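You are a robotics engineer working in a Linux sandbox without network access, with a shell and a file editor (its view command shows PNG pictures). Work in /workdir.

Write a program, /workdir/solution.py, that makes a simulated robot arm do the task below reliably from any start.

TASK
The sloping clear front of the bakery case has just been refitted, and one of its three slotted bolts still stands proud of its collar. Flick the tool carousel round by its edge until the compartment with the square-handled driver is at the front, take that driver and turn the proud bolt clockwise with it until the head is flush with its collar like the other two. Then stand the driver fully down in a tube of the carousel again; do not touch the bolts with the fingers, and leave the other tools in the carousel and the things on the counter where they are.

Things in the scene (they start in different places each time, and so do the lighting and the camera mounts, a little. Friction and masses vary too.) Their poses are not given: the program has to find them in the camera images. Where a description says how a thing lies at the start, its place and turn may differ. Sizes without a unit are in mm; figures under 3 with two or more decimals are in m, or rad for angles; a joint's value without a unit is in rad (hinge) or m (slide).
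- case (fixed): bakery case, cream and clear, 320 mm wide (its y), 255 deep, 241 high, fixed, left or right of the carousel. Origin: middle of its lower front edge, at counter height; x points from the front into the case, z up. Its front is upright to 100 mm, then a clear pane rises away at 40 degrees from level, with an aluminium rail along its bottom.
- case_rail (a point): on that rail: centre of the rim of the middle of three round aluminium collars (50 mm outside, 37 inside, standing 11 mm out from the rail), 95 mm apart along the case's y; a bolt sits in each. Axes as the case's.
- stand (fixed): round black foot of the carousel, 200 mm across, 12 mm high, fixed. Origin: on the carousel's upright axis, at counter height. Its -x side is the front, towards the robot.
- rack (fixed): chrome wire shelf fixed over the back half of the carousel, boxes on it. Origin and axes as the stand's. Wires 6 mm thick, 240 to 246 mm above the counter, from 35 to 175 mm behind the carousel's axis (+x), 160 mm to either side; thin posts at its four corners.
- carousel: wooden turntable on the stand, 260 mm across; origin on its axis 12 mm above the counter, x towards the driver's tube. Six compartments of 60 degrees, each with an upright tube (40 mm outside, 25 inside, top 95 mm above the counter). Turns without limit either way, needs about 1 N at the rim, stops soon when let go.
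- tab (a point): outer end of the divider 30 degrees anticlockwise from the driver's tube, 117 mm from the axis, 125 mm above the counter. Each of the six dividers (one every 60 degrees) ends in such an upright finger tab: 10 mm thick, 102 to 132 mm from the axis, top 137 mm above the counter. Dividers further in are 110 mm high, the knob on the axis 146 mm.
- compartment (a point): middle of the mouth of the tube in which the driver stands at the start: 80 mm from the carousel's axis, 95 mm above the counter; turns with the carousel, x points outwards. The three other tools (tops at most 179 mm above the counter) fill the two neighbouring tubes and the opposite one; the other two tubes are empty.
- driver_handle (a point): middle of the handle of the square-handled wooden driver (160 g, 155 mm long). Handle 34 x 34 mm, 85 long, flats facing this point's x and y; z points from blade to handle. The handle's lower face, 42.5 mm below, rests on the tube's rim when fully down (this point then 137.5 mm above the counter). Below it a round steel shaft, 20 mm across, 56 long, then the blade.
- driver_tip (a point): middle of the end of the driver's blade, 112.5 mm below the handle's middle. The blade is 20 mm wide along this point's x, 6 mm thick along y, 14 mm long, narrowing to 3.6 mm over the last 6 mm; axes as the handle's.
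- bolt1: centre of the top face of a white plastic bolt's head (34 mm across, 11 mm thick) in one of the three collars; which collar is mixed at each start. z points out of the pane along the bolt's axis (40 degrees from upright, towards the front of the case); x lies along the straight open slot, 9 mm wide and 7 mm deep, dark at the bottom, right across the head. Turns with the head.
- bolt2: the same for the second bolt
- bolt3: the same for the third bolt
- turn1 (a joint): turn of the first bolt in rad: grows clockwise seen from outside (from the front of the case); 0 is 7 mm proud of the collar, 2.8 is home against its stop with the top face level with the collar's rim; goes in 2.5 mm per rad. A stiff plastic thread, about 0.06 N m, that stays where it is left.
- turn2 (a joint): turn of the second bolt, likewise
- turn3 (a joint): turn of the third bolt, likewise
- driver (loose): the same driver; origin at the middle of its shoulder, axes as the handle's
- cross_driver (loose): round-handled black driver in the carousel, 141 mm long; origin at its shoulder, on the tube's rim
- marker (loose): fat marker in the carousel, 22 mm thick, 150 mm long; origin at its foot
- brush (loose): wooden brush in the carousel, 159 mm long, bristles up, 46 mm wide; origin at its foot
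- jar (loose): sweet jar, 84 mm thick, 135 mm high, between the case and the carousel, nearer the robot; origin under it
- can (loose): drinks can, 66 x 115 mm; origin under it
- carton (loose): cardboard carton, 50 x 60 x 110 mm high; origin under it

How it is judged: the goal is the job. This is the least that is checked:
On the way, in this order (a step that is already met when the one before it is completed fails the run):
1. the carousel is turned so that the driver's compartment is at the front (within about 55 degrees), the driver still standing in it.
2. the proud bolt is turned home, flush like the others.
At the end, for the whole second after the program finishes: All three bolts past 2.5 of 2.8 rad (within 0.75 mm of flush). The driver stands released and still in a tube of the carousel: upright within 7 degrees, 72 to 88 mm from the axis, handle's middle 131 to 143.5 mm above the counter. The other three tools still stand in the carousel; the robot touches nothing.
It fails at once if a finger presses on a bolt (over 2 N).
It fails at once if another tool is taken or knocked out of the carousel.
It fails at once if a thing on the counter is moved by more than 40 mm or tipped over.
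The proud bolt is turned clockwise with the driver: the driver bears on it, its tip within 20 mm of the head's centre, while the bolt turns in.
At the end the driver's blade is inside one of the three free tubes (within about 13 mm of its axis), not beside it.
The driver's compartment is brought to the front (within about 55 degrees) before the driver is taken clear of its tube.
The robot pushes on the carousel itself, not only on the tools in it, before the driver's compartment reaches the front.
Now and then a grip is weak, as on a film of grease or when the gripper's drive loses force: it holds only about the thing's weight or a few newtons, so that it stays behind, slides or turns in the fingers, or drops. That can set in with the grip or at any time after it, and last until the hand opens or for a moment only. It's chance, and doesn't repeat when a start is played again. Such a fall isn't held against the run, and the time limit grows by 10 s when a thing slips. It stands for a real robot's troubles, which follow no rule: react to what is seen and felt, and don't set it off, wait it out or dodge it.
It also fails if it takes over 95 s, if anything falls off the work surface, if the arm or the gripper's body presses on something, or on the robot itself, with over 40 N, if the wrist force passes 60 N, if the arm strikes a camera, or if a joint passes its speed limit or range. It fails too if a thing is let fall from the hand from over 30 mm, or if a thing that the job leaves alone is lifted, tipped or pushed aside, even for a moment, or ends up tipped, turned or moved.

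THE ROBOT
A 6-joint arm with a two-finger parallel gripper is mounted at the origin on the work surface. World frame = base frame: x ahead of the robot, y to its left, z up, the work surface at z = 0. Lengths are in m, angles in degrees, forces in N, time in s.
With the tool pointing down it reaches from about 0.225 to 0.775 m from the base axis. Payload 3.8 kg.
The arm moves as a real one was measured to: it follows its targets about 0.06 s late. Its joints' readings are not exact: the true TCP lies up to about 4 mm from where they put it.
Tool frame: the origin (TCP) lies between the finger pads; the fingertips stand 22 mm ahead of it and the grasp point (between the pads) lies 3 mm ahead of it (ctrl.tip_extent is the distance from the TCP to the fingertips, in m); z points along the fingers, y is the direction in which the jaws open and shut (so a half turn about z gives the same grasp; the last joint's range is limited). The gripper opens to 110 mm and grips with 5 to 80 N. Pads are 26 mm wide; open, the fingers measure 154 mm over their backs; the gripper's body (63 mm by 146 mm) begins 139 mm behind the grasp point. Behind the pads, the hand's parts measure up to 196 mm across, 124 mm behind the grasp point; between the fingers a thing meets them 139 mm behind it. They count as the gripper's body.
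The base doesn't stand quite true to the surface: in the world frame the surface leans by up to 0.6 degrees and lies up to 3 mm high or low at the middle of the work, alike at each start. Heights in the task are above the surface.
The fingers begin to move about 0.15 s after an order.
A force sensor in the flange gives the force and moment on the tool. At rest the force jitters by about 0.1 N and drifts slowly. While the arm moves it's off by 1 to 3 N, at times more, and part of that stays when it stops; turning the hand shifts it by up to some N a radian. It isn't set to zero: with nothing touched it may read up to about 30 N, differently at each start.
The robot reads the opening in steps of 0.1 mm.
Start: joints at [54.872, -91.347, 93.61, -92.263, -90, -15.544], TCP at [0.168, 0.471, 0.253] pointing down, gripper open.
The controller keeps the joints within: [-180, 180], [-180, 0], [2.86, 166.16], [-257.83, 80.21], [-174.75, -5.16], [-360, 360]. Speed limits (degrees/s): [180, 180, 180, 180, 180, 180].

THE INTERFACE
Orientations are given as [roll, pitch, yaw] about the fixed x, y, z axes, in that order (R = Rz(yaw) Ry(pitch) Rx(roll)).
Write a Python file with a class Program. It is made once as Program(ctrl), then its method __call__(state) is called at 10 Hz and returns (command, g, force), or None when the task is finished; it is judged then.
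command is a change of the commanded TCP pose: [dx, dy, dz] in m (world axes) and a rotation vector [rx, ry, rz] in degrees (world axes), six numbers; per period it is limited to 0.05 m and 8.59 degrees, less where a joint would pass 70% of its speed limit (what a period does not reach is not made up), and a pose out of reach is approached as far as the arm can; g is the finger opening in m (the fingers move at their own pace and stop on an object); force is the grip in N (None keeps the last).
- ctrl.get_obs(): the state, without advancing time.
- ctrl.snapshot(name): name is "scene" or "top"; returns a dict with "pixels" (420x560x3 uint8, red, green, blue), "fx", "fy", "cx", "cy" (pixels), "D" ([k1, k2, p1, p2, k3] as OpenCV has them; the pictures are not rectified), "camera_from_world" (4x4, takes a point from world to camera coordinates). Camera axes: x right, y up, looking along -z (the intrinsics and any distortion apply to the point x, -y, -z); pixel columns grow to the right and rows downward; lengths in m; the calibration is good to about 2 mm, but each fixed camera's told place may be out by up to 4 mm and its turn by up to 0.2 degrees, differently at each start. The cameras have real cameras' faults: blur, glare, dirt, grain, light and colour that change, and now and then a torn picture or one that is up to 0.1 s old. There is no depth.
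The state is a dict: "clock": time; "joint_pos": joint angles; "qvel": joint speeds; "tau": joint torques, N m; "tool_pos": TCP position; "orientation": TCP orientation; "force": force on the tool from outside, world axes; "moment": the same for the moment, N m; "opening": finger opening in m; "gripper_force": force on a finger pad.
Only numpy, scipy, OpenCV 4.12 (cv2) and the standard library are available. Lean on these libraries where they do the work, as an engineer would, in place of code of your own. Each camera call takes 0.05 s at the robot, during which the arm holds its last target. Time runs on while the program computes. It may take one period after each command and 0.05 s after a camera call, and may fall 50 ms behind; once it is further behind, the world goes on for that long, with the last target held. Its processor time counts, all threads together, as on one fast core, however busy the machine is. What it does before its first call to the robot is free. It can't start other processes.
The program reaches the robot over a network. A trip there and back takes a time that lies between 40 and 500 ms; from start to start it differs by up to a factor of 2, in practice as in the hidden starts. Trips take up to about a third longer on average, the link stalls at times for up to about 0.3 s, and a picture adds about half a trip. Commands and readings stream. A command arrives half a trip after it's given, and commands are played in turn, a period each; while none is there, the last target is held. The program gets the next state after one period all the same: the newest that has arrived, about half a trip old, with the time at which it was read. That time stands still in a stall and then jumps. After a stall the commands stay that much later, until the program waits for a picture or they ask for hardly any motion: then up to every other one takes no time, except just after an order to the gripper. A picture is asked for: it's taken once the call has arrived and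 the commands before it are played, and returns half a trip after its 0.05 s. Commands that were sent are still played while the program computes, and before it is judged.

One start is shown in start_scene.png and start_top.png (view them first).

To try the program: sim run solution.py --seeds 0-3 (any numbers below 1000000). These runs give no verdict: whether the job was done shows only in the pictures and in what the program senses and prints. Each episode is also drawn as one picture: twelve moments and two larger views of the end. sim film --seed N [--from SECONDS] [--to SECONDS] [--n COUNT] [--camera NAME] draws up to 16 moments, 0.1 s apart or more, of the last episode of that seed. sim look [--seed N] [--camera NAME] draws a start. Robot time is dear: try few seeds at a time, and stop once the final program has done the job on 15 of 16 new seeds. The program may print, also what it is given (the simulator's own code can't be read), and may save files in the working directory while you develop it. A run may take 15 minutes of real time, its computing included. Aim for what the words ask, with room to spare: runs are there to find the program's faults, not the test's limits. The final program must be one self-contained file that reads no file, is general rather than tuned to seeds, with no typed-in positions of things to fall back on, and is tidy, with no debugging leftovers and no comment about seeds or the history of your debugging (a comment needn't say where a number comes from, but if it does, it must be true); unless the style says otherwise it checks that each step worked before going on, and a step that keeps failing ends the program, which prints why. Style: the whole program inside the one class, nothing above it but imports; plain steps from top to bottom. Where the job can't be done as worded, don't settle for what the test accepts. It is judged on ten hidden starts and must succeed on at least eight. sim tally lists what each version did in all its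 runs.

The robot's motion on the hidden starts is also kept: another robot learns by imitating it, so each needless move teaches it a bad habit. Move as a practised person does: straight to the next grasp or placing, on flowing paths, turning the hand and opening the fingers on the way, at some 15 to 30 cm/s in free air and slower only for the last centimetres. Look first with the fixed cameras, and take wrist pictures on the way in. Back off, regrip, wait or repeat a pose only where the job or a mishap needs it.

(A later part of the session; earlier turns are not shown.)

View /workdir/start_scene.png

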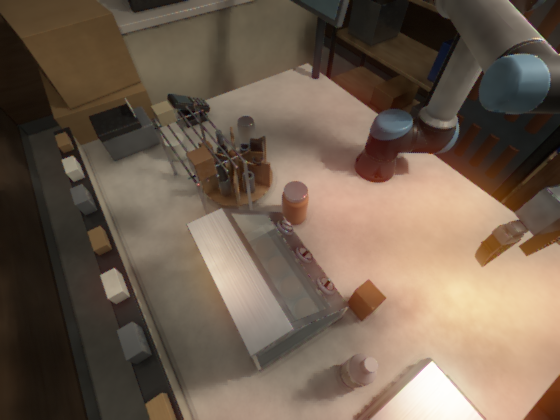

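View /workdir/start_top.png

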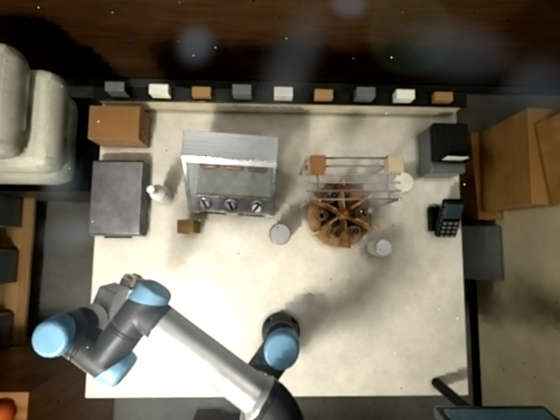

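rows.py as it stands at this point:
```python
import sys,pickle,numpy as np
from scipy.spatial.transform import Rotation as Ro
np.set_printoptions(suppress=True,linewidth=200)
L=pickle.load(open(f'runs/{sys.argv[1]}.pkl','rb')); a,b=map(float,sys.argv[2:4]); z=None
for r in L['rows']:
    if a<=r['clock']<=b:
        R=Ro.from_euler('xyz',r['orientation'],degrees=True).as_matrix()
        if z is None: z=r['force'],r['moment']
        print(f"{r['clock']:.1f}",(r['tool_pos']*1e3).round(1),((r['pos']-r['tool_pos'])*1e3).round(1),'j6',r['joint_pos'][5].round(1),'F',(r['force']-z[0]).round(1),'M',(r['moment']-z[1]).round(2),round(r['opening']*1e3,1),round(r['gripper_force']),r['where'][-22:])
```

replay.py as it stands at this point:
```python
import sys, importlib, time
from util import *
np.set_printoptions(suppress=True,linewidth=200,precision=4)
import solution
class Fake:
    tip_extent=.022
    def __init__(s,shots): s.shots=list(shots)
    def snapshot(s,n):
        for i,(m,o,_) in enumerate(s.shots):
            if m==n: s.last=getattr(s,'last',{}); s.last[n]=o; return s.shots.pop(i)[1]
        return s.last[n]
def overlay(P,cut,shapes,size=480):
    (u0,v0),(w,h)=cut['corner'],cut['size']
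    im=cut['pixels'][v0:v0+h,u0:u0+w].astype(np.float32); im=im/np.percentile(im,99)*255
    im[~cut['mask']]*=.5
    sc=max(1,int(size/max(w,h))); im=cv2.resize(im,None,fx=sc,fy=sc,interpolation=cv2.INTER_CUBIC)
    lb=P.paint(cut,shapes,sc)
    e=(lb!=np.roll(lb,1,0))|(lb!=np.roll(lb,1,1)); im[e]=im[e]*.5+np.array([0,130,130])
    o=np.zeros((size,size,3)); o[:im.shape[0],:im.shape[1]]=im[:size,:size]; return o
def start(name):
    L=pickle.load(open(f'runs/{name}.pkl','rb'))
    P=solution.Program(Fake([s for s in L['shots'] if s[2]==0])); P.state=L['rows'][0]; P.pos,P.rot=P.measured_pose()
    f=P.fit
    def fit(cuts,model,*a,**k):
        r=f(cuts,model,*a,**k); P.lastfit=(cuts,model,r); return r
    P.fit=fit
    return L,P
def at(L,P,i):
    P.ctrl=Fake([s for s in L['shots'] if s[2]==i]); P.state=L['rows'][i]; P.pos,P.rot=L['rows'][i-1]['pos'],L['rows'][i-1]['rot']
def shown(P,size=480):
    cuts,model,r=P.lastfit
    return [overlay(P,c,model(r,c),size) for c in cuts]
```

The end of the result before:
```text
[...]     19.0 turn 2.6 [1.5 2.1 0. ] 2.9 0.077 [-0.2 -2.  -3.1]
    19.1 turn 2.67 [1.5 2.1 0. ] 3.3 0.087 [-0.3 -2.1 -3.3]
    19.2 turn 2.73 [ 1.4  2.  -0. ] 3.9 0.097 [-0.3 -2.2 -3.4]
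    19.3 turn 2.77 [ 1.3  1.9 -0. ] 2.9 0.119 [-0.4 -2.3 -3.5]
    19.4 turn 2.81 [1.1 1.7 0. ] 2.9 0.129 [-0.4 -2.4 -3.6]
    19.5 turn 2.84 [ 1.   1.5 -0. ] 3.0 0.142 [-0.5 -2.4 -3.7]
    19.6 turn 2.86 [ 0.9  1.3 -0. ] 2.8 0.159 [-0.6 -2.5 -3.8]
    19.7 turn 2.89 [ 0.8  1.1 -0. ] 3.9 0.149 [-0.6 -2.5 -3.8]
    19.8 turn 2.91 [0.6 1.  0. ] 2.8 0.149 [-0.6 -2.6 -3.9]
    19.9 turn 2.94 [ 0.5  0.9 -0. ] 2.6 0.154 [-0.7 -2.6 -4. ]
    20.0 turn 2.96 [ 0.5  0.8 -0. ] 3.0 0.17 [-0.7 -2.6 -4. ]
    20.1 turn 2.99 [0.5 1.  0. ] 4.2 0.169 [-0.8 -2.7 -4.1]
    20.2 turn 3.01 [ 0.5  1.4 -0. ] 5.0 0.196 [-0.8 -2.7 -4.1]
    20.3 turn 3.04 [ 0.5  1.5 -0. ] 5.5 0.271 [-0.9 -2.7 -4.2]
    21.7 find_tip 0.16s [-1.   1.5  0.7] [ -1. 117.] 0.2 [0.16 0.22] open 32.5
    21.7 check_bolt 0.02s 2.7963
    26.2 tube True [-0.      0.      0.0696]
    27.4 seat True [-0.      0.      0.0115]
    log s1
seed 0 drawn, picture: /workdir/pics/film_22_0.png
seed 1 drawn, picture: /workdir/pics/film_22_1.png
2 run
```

```bash
cd /workdir; python3 rows.py s1 25 29; python3 rows.py s1 14.6 17.2;  python3 rows.py s0 14.0 16.3
```

View /workdir/pics/film_22_1.png

```text
25.1 [ 431.8 -297.1  219.4] [21.4 18.2 -1.4] j6 359.5 F [0. 0. 0.] M [0. 0. 0.] 32.5 69 put_driver_back/hold
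25.2 [ 431.8 -297.1  217.9] [21.4 18.2  0.1] j6 359.5 F [0.5 0.  0.7] M [ 0.01  0.   -0.  ] 32.5 69 put_driver_back/hold
25.3 [ 431.9 -297.2  217.9] [21.4 18.3 -0.9] j6 359.5 F [ 0.3 -0.1  1.2] M [ 0.03  0.   -0.01] 32.5 69 put_driver_back/press
25.4 [ 431.9 -297.2  217.9] [21.4 18.3 -1.9] j6 359.5 F [0.2 0.2 1.2] M [0.03 0.02 0.  ] 32.5 69 put_driver_back/press
25.5 [ 431.9 -297.2  217.2] [21.4 18.3 -2. ] j6 359.5 F [ 0.1 -0.2  1. ] M [0.03 0.01 0.  ] 32.5 69 put_driver_back/press
25.6 [ 431.9 -297.2  216.1] [21.4 18.3 -1.9] j6 359.5 F [ 0.3 -0.1  0.7] M [0.01 0.   0.01] 32.5 69 put_driver_back/press
25.7 [ 431.9 -297.2  215.2] [21.4 18.3 -2. ] j6 359.5 F [ 0.1 -0.1  0.9] M [ 0.03 -0.    0.01] 32.5 69 put_driver_back/press
25.8 [ 431.9 -297.2  214.3] [21.4 18.3 -2. ] j6 359.5 F [ 0.2 -0.2  0.9] M [ 0.02  0.01 -0.  ] 32.5 69 put_driver_back/press
25.9 [ 431.9 -297.2  213.3] [21.4 18.3 -2. ] j6 359.5 F [0.2 0.2 0.8] M [0.02 0.01 0.  ] 32.5 69 put_driver_back/press
26.0 [ 431.8 -297.2  212.4] [21.4 18.3 -2. ] j6 359.5 F [0.2 0.1 0.9] M [0.01 0.01 0.01] 32.5 69 put_driver_back/press
26.1 [ 432.  -297.3  211.6] [21.3 18.4  0. ] j6 359.5 F [-0.2  0.7  8.9] M [0.55 0.43 0.03] 32.5 69 put_driver_back/press
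26.2 [ 432.1 -297.6  211.4] [21.2 18.7 -1.3] j6 359.5 F [-2.2 -0.  15.1] M [0.32 0.81 0.05] 32.5 69 put_driver_back/glide
26.3 [ 432.  -297.4  211.7] [21.3 18.6 -5.7] j6 359.5 F [ 0.  -0.3  3.3] M [-0.12  0.11  0.  ] 33.5 12 put_driver_back/glide
26.4 [ 432.2 -297.7  211.1] [ 21.1  18.8 -11.5] j6 359.5 F [-0.9 -0.3 15.8] M [-0.02  0.28  0.02] 33.5 12 put_driver_back/glide
26.5 [ 432.6 -298.4  208.9] [ 20.7  19.5 -17.3] j6 359.5 F [-2.  -1.4 27.2] M [-0.41  0.45 -0.01] 33.4 12 put_driver_back/glide
26.6 [ 432.7 -298.6  203.3] [ 20.6  19.7 -19.7] j6 359.5 F [-2.4 -2.1 27.3] M [-0.42  0.35 -0.01] 33.4 12 put_driver_back/glide
26.7 [ 432.7 -298.6  195.7] [ 20.6  19.7 -20.2] j6 359.5 F [-1.5 -1.9 28.1] M [-0.39  0.3  -0.02] 33.4 12 put_driver_back/glide
26.8 [ 432.8 -298.6  187.7] [ 20.5  19.7 -20.1] j6 359.5 F [-1.7 -1.9 28.1] M [-0.36  0.23 -0.02] 33.4 12 put_driver_back/glide
26.9 [ 432.8 -298.6  179.7] [ 20.5  19.7 -19.9] j6 359.5 F [-2.  -1.8 27.9] M [-0.41  0.29 -0.02] 33.4 12 put_driver_back/glide
27.0 [ 432.9 -298.5  171.6] [ 20.4  19.6 -17.5] j6 359.5 F [-0.9 -0.7 27.1] M [-0.04 -0.2  -0.01] 33.2 12 put_driver_back/glide
27.1 [ 433.  -298.3  163.8] [ 20.3  19.5 -12.9] j6 359.5 F [ 0.5  0.8 26.1] M [ 0.28 -0.61 -0.01] 32.9 12 put_driver_back/glide
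27.2 [ 433.1 -298.2  157.5] [20.2 19.3 -7.5] j6 359.5 F [ 2.2  0.6 24.6] M [ 0.6  -0.97 -0.02] 32.3 12 put_driver_back/glide
27.3 [ 433.2 -297.9  153.5] [20.1 19.   0. ] j6 359.5 F [ 2.5  1.1 21.4] M [ 0.82 -1.32  0.01] 32.2 12 put_driver_back/press
27.4 [ 433.1 -297.7  151.9] [20.2 18.9  1.6] j6 359.5 F [ 2.9  1.1 19.1] M [ 0.73 -1.38 -0.01] 32.0 12 put_driver_back/hold
27.5 [ 432.1 -297.3  153. ] [21.2 18.4  0.5] j6 359.5 F [-0.6 -0.1  0.3] M [0.05 0.06 0.02] 31.9 12 put_driver_back/hold
27.6 [ 431.9 -297.2  153.5] [21.4 18.4 -0. ] j6 359.5 F [ 0.4 -0.4  0.3] M [0.01 0.   0.01] 32.0 12 put_driver_back/hold
27.7 [ 431.9 -297.2  153.5] [21.3 18.4 -0. ] j6 359.5 F [-0.2 -0.6  1.5] M [ 0.02  0.01 -0.  ] 50.8 0 put_driver_back/hold
27.8 [ 431.9 -297.2  153.5] [21.4 18.4  3.8] j6 359.5 F [-0.2 -0.9  1.7] M [-0.05  0.04  0.  ] 60.6 0 put_driver_back/glide
27.9 [ 431.9 -297.2  153.5] [21.4 18.3 13.8] j6 359.5 F [-0.  -0.5  1. ] M [-0.01  0.03  0.  ] 61.8 0 put_driver_back/glide
28.0 [ 431.9 -297.2  156.5] [21.4 18.3 27. ] j6 359.5 F [ 0.1 -0.1  0.9] M [-0.02 -0.01  0.01] 62.0 0 put_driver_back/glide
28.1 [ 431.8 -297.1  165. ] [21.5 18.3 38.5] j6 359.5 F [-0.3 -0.1 -0.2] M [-0.04  0.02  0.01] 62.0 0 put_driver_back/glide
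28.2 [ 431.9 -297.2  179.7] [21.4 18.3 42.6] j6 359.5 F [-0.2  1.   0.6] M [ 0.  0. -0.] 62.0 0 put_driver_back/glide
28.3 [ 431.9 -297.3  198.8] [21.3 18.4 36.6] j6 359.5 F [-0.7 -0.8  1.7] M [0.03 0.02 0.01] 62.0 0 put_driver_back/glide
28.4 [ 432.  -297.3  218.1] [21.3 18.5 24.2] j6 359.5 F [ 1.1 -0.8  2.1] M [0.03 0.01 0.01] 62.0 0 put_driver_back/glide
28.5 [ 432.1 -297.4  232.6] [21.2 18.5 10.9] j6 359.5 F [ 0.3 -0.2  2.7] M [0.04 0.01 0.01] 62.0 0 put_driver_back/glide
28.6 [ 432.  -297.4  240.9] [21.3 18.5  2.6] j6 359.5 F [ 0.2 -0.8  2.5] M [0.03 0.01 0.01] 62.0 0 
14.7 [473.9 196.7 246.3] [ 11.5  -0.3 -13. ] j6 126.2 F [0. 0. 0.] M [0. 0. 0.] 32.5 68 e_bolt/find_slot/glide
14.8 [480.5 196.5 238.5] [ 6.3 -0.1 -6.9] j6 126.1 F [ 0.3  0.6 -0.6] M [ 0.02 -0.03  0.  ] 32.5 68 e_bolt/find_slot/glide
14.9 [484.5 196.4 233.8] [ 2.6  0.  -2.5] j6 126.0 F [-0.4  0.2  0.5] M [ 0.01 -0.02  0.  ] 32.5 68 e_bolt/find_slot/glide
15.0 [486.4 196.4 231.6] [ 0.7  0.  -0.3] j6 125.9 F [-1.1 -0.1 -0.2] M [0.01 0.02 0.  ] 32.5 68 ve_bolt/find_slot/hold
15.1 [487.  196.4 231.1] [0.2 0.  0.2] j6 125.9 F [-0.9  0.1  0. ] M [-0.    0.05 -0.  ] 32.5 68 ve_bolt/find_slot/hold
15.2 [487.  196.4 231. ] [ 0.6  0.  -0.3] j6 125.9 F [-1.2  0.   0.4] M [ 0.01  0.04 -0.02] 32.5 68 e_bolt/find_slot/press
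15.3 [487.  196.4 231. ] [ 1.  -0.  -0.8] j6 125.9 F [-1.3 -0.1  0.2] M [ 0.01  0.05 -0.01] 32.5 68 e_bolt/find_slot/press
15.4 [487.4 196.4 230.7] [ 1.1 -0.  -0.9] j6 125.9 F [-1.2 -0.3  0.3] M [0.01 0.04 0.  ] 32.5 68 e_bolt/find_slot/press
15.5 [487.8 196.4 230.1] [ 1.1 -0.  -0.9] j6 125.9 F [-1.2 -0.3  0.4] M [ 0.01  0.03 -0.02] 32.5 68 e_bolt/find_slot/press
15.6 [488.2 196.4 229.6] [ 1.1  0.  -0.9] j6 125.9 F [-1.3 -0.4  0.3] M [ 0.    0.04 -0.01] 32.5 68 e_bolt/find_slot/press
15.7 [488.7 196.3 229. ] [ 1.1  0.  -0.9] j6 125.8 F [-1.4  0.   0.1] M [-0.    0.02  0.  ] 32.5 68 e_bolt/find_slot/press
15.8 [489.2 196.3 228.6] [ 1. -0. -1.] j6 125.8 F [-1.4  0.2 -0.1] M [ 0.    0.04 -0.  ] 32.5 68 e_bolt/find_slot/press
15.9 [489.6 196.3 228. ] [ 1.   0.  -0.9] j6 125.8 F [-1.8  0.1  0.1] M [ 0.01  0.04 -0.  ] 32.5 68 e_bolt/find_slot/press
16.0 [490.  196.4 227.5] [ 1.1 -0.  -0.9] j6 125.8 F [-1.8 -0.1  0.4] M [ 0.01  0.04 -0.01] 32.5 68 e_bolt/find_slot/press
16.1 [490.5 196.3 227.1] [ 1. -0. -1.] j6 125.8 F [-1.6 -0.5 -0.1] M [ 0.    0.03 -0.01] 32.5 68 e_bolt/find_slot/press
16.2 [490.9 196.3 226.5] [ 1.1 -0.  -0.9] j6 125.8 F [-1.5  0.   0.1] M [0.02 0.03 0.  ] 32.5 68 e_bolt/find_slot/press
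16.3 [491.3 196.3 226. ] [ 1.1 -0.  -0.9] j6 125.8 F [-1.5 -0.1  0.5] M [ 0.02  0.04 -0.01] 32.5 68 e_bolt/find_slot/press
16.4 [491.7 196.3 225.4] [ 1.1  0.  -0.9] j6 125.7 F [-1.6 -0.   0.2] M [ 0.01  0.03 -0.01] 32.5 68 e_bolt/find_slot/press
16.5 [492.2 196.3 225. ] [ 1.  0. -1.] j6 125.7 F [-5.6 -0.3  3.3] M [-0.02  0.51 -0.07] 32.5 68 e_bolt/find_slot/press
16.6 [492.6 196.4 224.7] [ 0.1 -0.1  0. ] j6 125.7 F [-13.3  -0.5   8.5] M [-0.22  1.57 -0.25] 32.5 68 e_bolt/find_slot/press
16.7 [492.9 196.5 224.5] [-1.  -0.2  0.6] j6 125.7 F [-19.6  -0.6  13.6] M [-0.38  2.44 -0.39] 32.5 68 drive_bolt/turn_home
16.8 [492.5 196.4 224.8] [-0.7 -0.3  0.2] j6 125.7 F [-12.1  -0.8   7.5] M [-0.34  1.64 -0.33] 32.5 68 drive_bolt/turn_home
16.9 [492.  196.3 225.1] [-0.1 -0.2 -0.3] j6 127.1 F [-1.2  0.3  0.5] M [ 0.01 -0.03  0.02] 32.5 68 drive_bolt/turn_home
17.0 [491.7 196.1 224.8] [ 0.4 -0.1 -0.2] j6 130.1 F [-1.1 -0.2  1.7] M [-0.02  0.05 -0.04] 32.5 68 drive_bolt/turn_home
17.1 [491.8 196.1 224.8] [ 0.5 -0.1 -0.3] j6 134.8 F [-2.6 -0.2  2. ] M [-0.13  0.11 -0.07] 32.5 68 drive_bolt/turn_home
17.2 [492.  196.  224.6] [ 0.5 -0.1 -0.3] j6 140.1 F [-1.3  0.8  2.6] M [-0.17 -0.01 -0.13] 32.5 68 drive_bolt/turn_home
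14.0 [ 409.6 -162.8  262.7] [ 16.    2.  -19.3] j6 -144.3 F [0. 0. 0.] M [0. 0. 0.] 31.4 70 e_bolt/find_slot/glide
14.1 [ 416.9 -162.   253.9] [ 15.2   1.7 -18.1] j6 -142.6 F [ 1.  -0.3 -1.3] M [-0.02  0.03 -0.01] 31.4 70 e_bolt/find_slot/glide
14.2 [ 424.9 -161.   244. ] [ 10.9   1.  -12.7] j6 -140.9 F [ 1.2 -0.4 -2.1] M [-0.06  0.05 -0.01] 31.4 70 e_bolt/find_slot/glide
14.3 [ 431.4 -160.2  236.1] [ 6.   0.3 -6.7] j6 -139.4 F [ 2.1 -0.5 -1.8] M [-0.08  0.04 -0.03] 31.4 70 e_bolt/find_slot/glide
14.4 [ 435.3 -159.9  231.4] [ 2.5 -0.  -2.6] j6 -138.5 F [ 1.9 -0.9 -2.7] M [-0.11  0.01 -0.05] 31.4 70 e_bolt/find_slot/glide
14.5 [ 437.1 -159.9  229.4] [ 0.7 -0.  -0.6] j6 -138.1 F [-9.4  0.2  9.4] M [0.38 0.82 0.43] 31.4 70 ve_bolt/find_slot/hold
14.6 [ 437.6 -160.2  229.2] [ 0.2  0.3 -0.4] j6 -138.0 F [-16.5   0.8  13.7] M [0.86 1.61 0.9 ] 31.4 70 ve_bolt/find_slot/hold
14.7 [ 437.7 -160.2  229.3] [ 0.6  0.3 -1. ] j6 -137.9 F [-16.3   1.5  13.7] M [0.96 1.67 0.98] 31.4 70 e_bolt/find_slot/press
14.8 [ 437.7 -160.2  229.2] [ 0.8  0.4 -1.2] j6 -137.9 F [-17.5   1.5  14. ] M [1.   1.72 1.02] 31.4 70 e_bolt/find_slot/press
14.9 [ 438.  -160.3  229. ] [-0.2  0.4 -0.2] j6 -137.8 F [-22.2   1.7  18.8] M [1.22 2.09 1.19] 31.4 70 e_bolt/find_slot/press
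15.0 [ 438.2 -160.4  229. ] [-0.7  0.6  0.2] j6 -137.8 F [-23.2   1.6  20.1] M [1.22 2.11 1.21] 31.4 70 e_bolt/find_slot/glide
15.1 [ 437.8 -160.3  229.4] [-0.5  1.3  0.4] j6 -137.9 F [-15.8   1.4  13.3] M [0.9  1.44 0.87] 31.4 70 e_bolt/find_slot/glide
15.2 [ 437.4 -160.   229.7] [-0.4  2.1  0.8] j6 -138.0 F [-10.   -0.4   8.9] M [0.42 0.9  0.45] 31.4 70 e_bolt/find_slot/glide
15.3 [ 437.1 -159.3  230. ] [-0.2  2.3  0.9] j6 -138.0 F [-4.6 -1.9  3.5] M [-0.37  0.5  -0.26] 31.4 70 e_bolt/find_slot/glide
15.4 [ 437.  -158.1  230.4] [0.1 1.6 0.5] j6 -137.9 F [ 0.4 -1.3 -0.5] M [-0.21  0.06 -0.11] 31.4 70 e_bolt/find_slot/glide
15.5 [ 436.9 -157.   230.7] [ 0.6  0.5 -0.3] j6 -137.8 F [ 1.2 -1.  -1.7] M [-0.09  0.04 -0.01] 31.4 70 e_bolt/find_slot/press
15.6 [ 437.  -156.5  230.7] [ 1.   0.  -0.8] j6 -137.7 F [ 1.6 -1.  -1.6] M [-0.09  0.04 -0.03] 31.4 70 e_bolt/find_slot/press
15.7 [ 437.3 -156.5  230.3] [ 1.   0.1 -1. ] j6 -137.6 F [-3.3 -0.6  2.6] M [0.07 0.6  0.14] 31.4 70 e_bolt/find_slot/press
15.8 [ 437.8 -156.7  230. ] [ 0.9  0.2 -1. ] j6 -137.5 F [-9.7 -0.   8.1] M [0.35 1.1  0.43] 31.4 70 e_bolt/find_slot/press
15.9 [ 438.2 -156.8  229.7] [ 0.8  0.4 -1.1] j6 -137.4 F [-14.6   0.4  12.7] M [0.57 1.41 0.62] 31.4 70 e_bolt/find_slot/press
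16.0 [ 438.6 -156.9  229.6] [ 0.6  0.5 -1.3] j6 -137.3 F [-17.6  -0.   16.6] M [0.61 1.26 0.63] 31.4 70 e_bolt/find_slot/press
16.1 [ 439.  -157.1  229.6] [-0.5  0.7 -0.4] j6 -137.3 F [-20.   -0.1  19.5] M [0.62 1.09 0.61] 31.4 70 e_bolt/find_slot/press
16.2 [ 439.1 -157.2  229.7] [-1.   0.6 -0.1] j6 -137.2 F [-19.9  -0.3  20.3] M [0.55 0.83 0.54] 31.4 70 e_bolt/find_slot/glide
```

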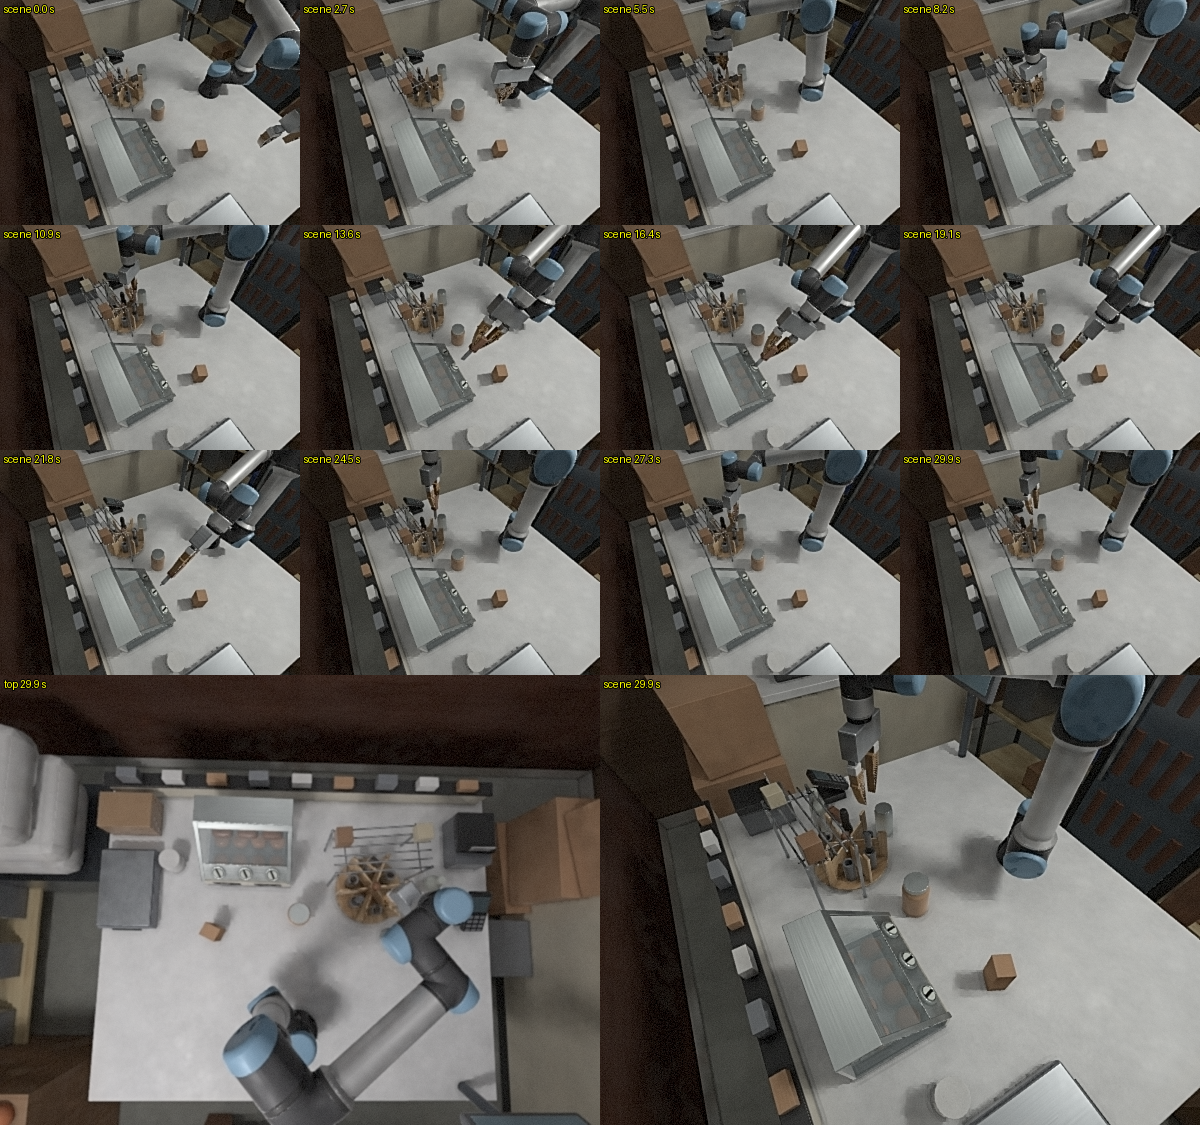

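```bash
cd /workdir; cat > r4.py <<'E'
from replay import *
out=[]
def run(n,gamma,blur,k=0):
    L,P=start(n); v=P.first_views=P.look(2); P.find_bolts(v)
    i=sorted({s[2] for s in L['shots'] if 'drive_bolt' in L['rows'][s[2]]['where']})[k]
    at(L,P,i); views=P.look(1); pos,rot=P.measured_pose()
    f=(lambda im:np.float32(im/255)**gamma) if gamma else (lambda im:np.log(np.float32(im)+12))
    for w in views: w['tone']=f(w['pixels']); w['arm']=[]
    def cut_out(region,scale,blur):
        cuts=P.cut_out(views,region,'tone',scale,blur,P.rail_shifts)
        for c,first in zip(cuts,v):
            (u,vv),(w,h)=c['corner'],c['size']; b=f(first['pixels'])[vv:vv+h,u:u+w]
            if gamma: b=b*np.median((c['image']+.02)/(b+.02),axis=(0,1))
            c['backdrop']=b-b.mean((0,1))
        return cuts
    def around(p, back, ahead, radius):
        tip, axes = P.held_pose(p[3:])
        return (P.prism(P.disc(0, 0, ahead, radius), back + ahead) @ axes.T + tip) @ rot.T + pos + p[:3]
    res=[]
    hand = P.prism(P.rect(0, 0, 0.03, 0.028, 0.06), 0.1) @ rot.T + pos
    p0=np.r_[0,0,0,0,.117,0]
    cuts = cut_out([hand, around(p0, 0.12, 0.015, 0.03)], 5, blur)
    for cw in (0,1):
        m=lambda p,c:P.held_shapes(pos+p[:3],rot,p[3:],c,cw)
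        if not cw:
            p=P.fit(cuts,m,p0,[0.004, 0.004, 0.004, 0.003, 0.004, 0.03], [0.001, 0.001, 0.001, 0.001, 0.001, 0.02],6); full=P.misfit(cuts,m,p)
            c2=cut_out([around(p,.045,.01,.018)],6,blur)
        q=P.fit(c2,m,p,[.001]*3+[.001,.003,0],[.001]*3+[0,.001,0],3)
        tip=lambda p:((p[:3]+rot@P.held_pose(p[3:])[0]-rot[:,2]*.117)@rot*1e3).round(1)
        res+=[tip(q),np.array([P.misfit([c],m,q) for c in c2])]
        if gamma==1 and blur==.8: out.extend(shown(P,320))
    print(n,k,gamma,blur,round(full,2),'full',tip(p),'along',res[0],'cross',res[2],'lean',(res[3]-res[1]).round(2))
for n,k in (('s0',0),('s1',0),('s1',1),('s2',0),('s4',0),('s5',0)):
    for g,b in ((0,.8),(1,.8),(2.2,.8),(1,.6),(1,1.)): run(n,g,b,k)
save('t.png',grid(out,4))
E
python3 r4.py
```

View /workdir/t.png

```text
s0 0 0 0.8 -1.53 full [ 3.4 -1.2 -2.1] along [ 3.7 -1.4 -2.9] cross [ 4.4 -1.4 -0.8] lean [ 0.08 -0.18]
s0 0 1 0.8 -1.67 full [ 2.8 -1.9 -1.8] along [ 3.2 -1.8 -1.9] cross [ 3.7 -2.1  0.4] lean [ 0.04 -0.24]
s0 0 2.2 0.8 -1.66 full [ 1.6 -2.6 -1.6] along [ 2.2 -2.5 -1.3] cross [ 2.4 -2.7  1. ] lean [-0.02 -0.22]
s0 0 1 0.6 -1.67 full [ 2.4 -2.1 -1.6] along [ 3.  -1.9 -1.8] cross [ 3.5 -2.   0.5] lean [ 0.02 -0.27]
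s0 0 1 1.0 -1.64 full [ 2.7 -1.8 -1.8] along [ 3.1 -1.9 -1.7] cross [ 3.3 -2.3  0. ] lean [ 0.02 -0.18]
s1 0 0 0.8 -1.57 full [ 2.  -1.1 -1.2] along [ 1.  -2.1  0.7] cross [ 0.7 -1.5 -1.7] lean [-0.01  0.17]
s1 0 1 0.8 -1.87 full [ 2.8 -0.4 -0.6] along [ 1.7 -1.3  1.1] cross [ 1.8 -1.1 -0.3] lean [0.05 0.27]
s1 0 2.2 0.8 -2.06 full [ 3.  -0.7  0.2] along [ 2.2 -1.3  1.7] cross [ 2.3 -1.2  0.9] lean [0.07 0.36]
s1 0 1 0.6 -1.86 full [ 2.6 -0.7 -0.1] along [ 2.  -1.1  1.1] cross [ 1.7 -1.1  0.1] lean [0.05 0.36]
s1 0 1 1.0 -1.84 full [ 1.7 -1.4 -0.4] along [ 1.2 -1.7  1.2] cross [ 1.  -1.4 -0.9] lean [-0.01  0.24]
Traceback (most recent call last):
  File "/workdir/r4.py", line 34, in <module>
    for g,b in ((0,.8),(1,.8),(2.2,.8),(1,.6),(1,1.)): run(n,g,b,k)
                                                       ~~~^^^^^^^^^
  File "/workdir/r4.py", line 5, in run
    i=sorted({s[2] for s in L['shots'] if 'drive_bolt' in L['rows'][s[2]]['where']})[k]
      ~~~~~~~~~~~~~~~~~~~~~~~~~~~~~~~~~~~~~~~~~~~~~~~~~~~~~~~~~~~~~~~~~~~~~~~~~~~~~~^^^
IndexError: list index out of range
```

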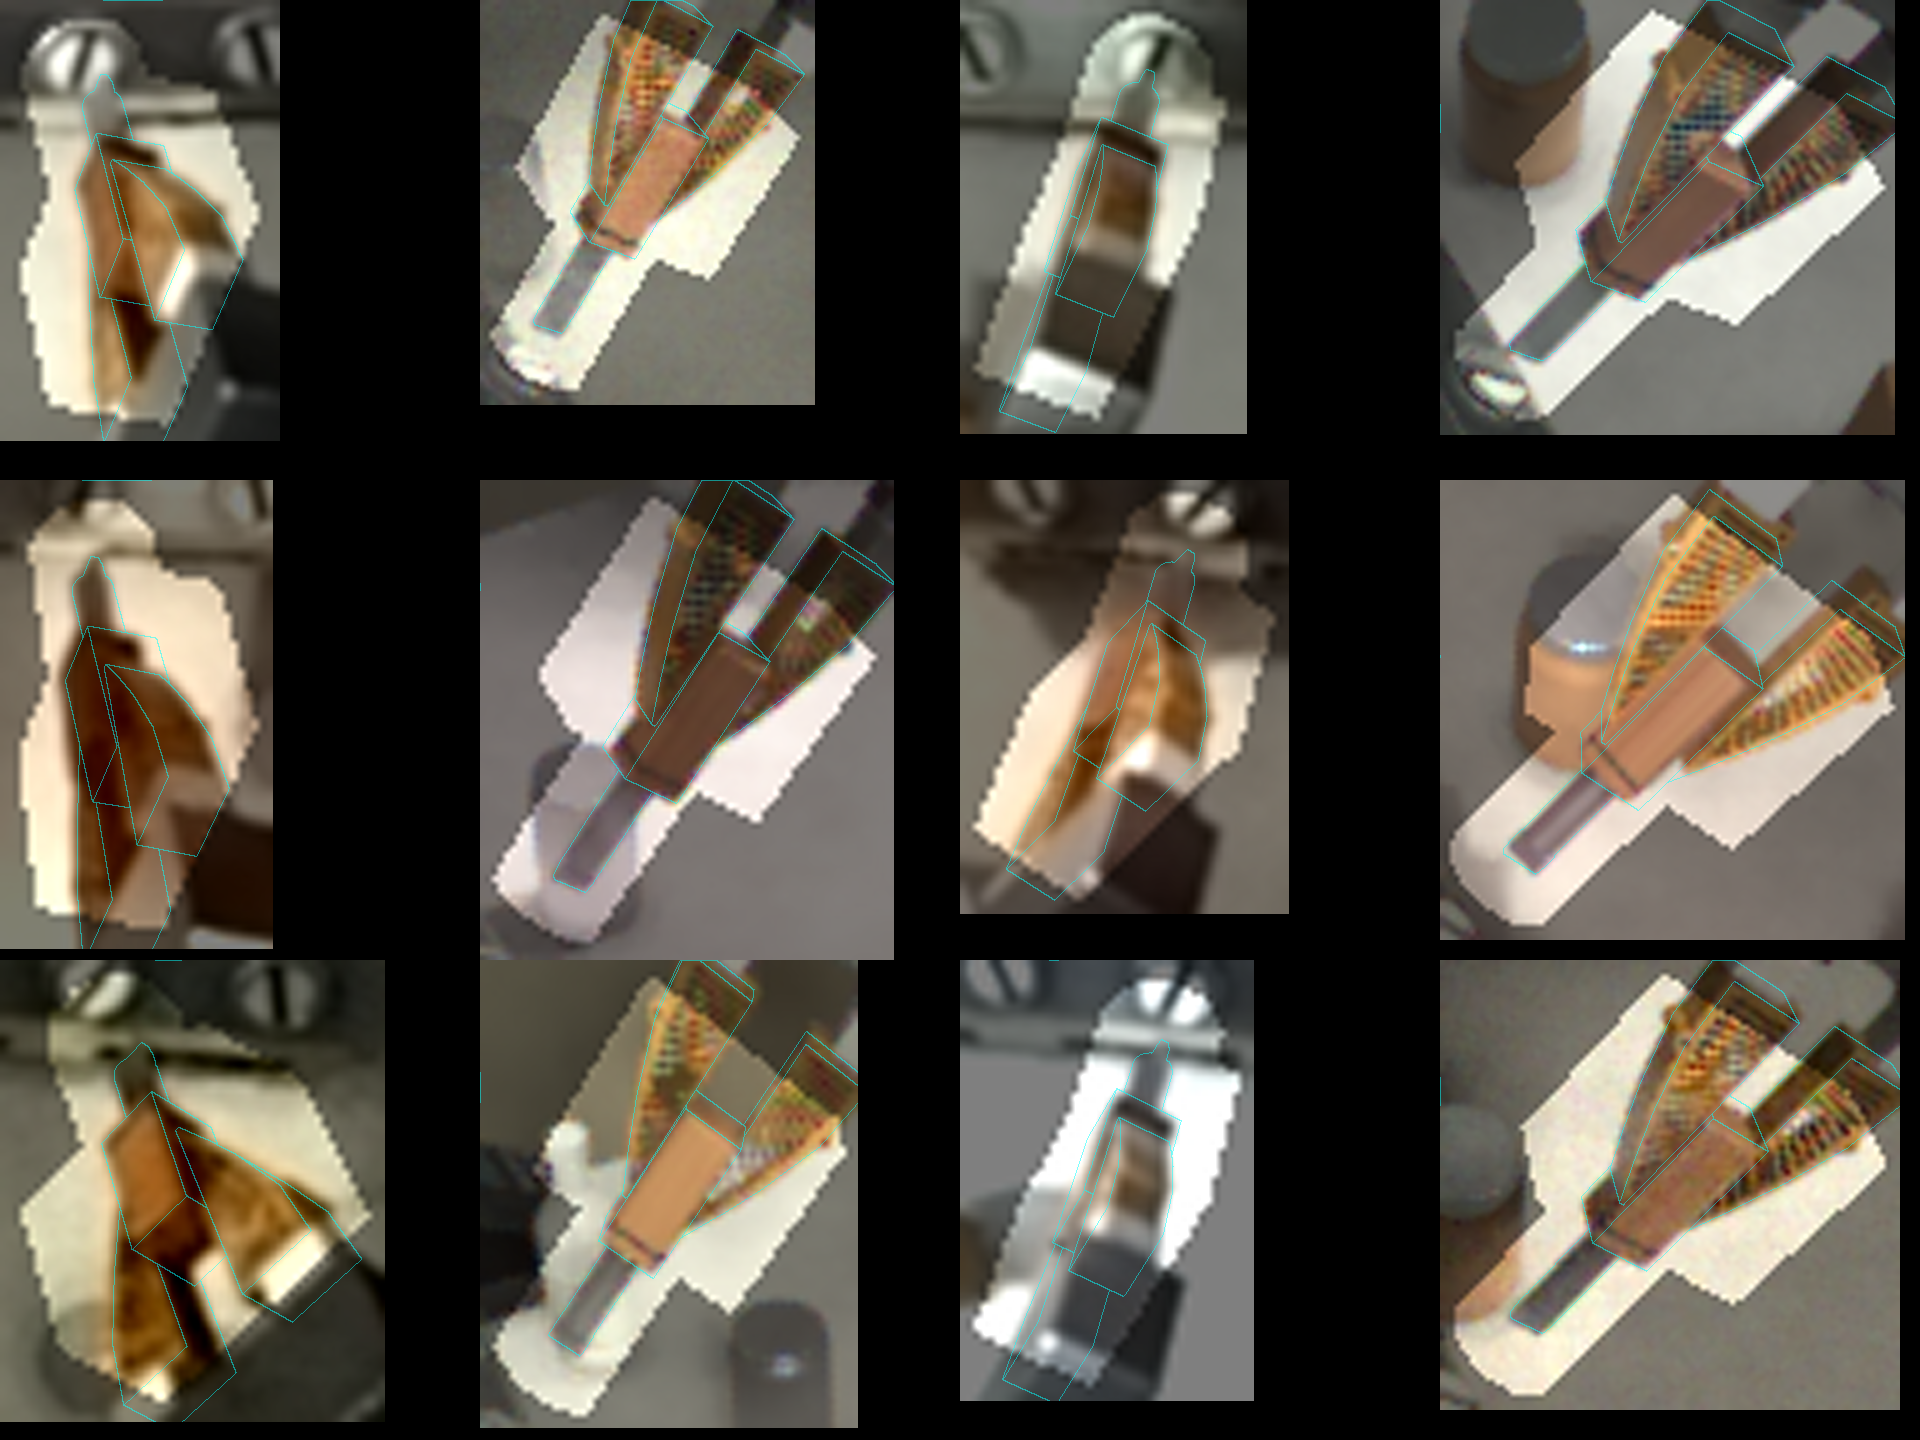

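```bash
cd /workdir; sed -i "s/if 'drive_bolt' in L\['rows'\]\[s\[2\]\]\['where'\]})/if L['rows'][s[2]]['where'][:3] in ('dri','put')})/; s/for g,b in .*: run/for g,b in ((1,.8),(2.2,.8),(2.2,.6)): run/; s/gamma==1 and blur==.8/gamma==2.2 and blur==.8/" r4.py; python3 r4.py
```

View /workdir/t.png

```text
s0 0 1 0.8 -1.67 full [ 2.8 -1.9 -1.8] along [ 3.2 -1.8 -1.9] cross [ 3.7 -2.1  0.4] lean [ 0.04 -0.24]
s0 0 2.2 0.8 -1.66 full [ 1.6 -2.6 -1.6] along [ 2.2 -2.5 -1.3] cross [ 2.4 -2.7  1. ] lean [-0.02 -0.22]
s0 0 2.2 0.6 -1.67 full [ 1.7 -2.6 -1.3] along [ 2.2 -2.5 -1.1] cross [ 2.6 -2.5  1.1] lean [-0.03 -0.26]
s1 0 1 0.8 -1.87 full [ 2.8 -0.4 -0.6] along [ 1.7 -1.3  1.1] cross [ 1.8 -1.1 -0.3] lean [0.05 0.27]
s1 0 2.2 0.8 -2.06 full [ 3.  -0.7  0.2] along [ 2.2 -1.3  1.7] cross [ 2.3 -1.2  0.9] lean [0.07 0.36]
s1 0 2.2 0.6 -2.09 full [ 2.9 -0.4  0.5] along [ 2.4 -1.   1.6] cross [ 2.1 -1.3  1.7] lean [0.09 0.44]
s1 1 1 0.8 -2.4 full [-2.3 -1.5 -2.1] along [-2.  -0.7  0.3] cross [-2.3 -0.9 -3.9] lean [-0.03  0.43]
s1 1 2.2 0.8 -2.52 full [-2.3 -1.3 -0.9] along [-2.  -0.7  1.3] cross [-2.1 -0.9 -2.2] lean [0.01 0.51]
s1 1 2.2 0.6 -2.55 full [-2.3 -1.7 -1. ] along [-2.1 -1.   1.3] cross [-2.1 -1.  -1.4] lean [0.03 0.65]
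s2 0 1 0.8 -2.8 full [-3.6  1.8 -2.8] along [-4.   1.3 -3.1] cross [-4.   1.1 -3.7] lean [0.25 0.06]
s2 0 2.2 0.8 -3.13 full [-3.7  1.4 -2.5] along [-4.1  1.  -2.5] cross [-4.   0.9 -3.2] lean [0.32 0.13]
s2 0 2.2 0.6 -3.19 full [-3.7  1.4 -2.4] along [-4.   1.1 -2.3] cross [-4.1  0.9 -2.9] lean [0.31 0.22]
s4 0 1 0.8 -1.91 full [ 6.9  1.1 -4.3] along [ 6.7  0.7 -3.8] cross [ 6.9  1.  -4.3] lean [-0.04  0.32]
s4 0 2.2 0.8 -1.9 full [ 5.6  0.8 -4.4] along [ 5.7  0.5 -3.3] cross [ 5.8  0.8 -4.1] lean [-0.05  0.31]
s4 0 2.2 0.6 -1.88 full [ 5.7  0.9 -3.8] along [ 5.7  0.7 -3.7] cross [ 5.6  0.8 -4. ] lean [-0.04  0.33]
s5 0 1 0.8 -1.69 full [-0.7 -0.9 -4. ] along [-1.3 -1.5 -2.6] cross [-1.3 -1.2 -4.9] lean [-0.06  0.2 ]
s5 0 2.2 0.8 -1.91 full [-0.6 -0.8 -3.6] along [-0.9 -1.1 -1.9] cross [-0.8 -0.9 -4.3] lean [-0.1   0.32]
s5 0 2.2 0.6 -1.91 full [-0.5 -0.8 -3.5] along [-1.1 -1.3 -1.7] cross [-0.9 -1.  -3. ] lean [-0.02  0.37]
```

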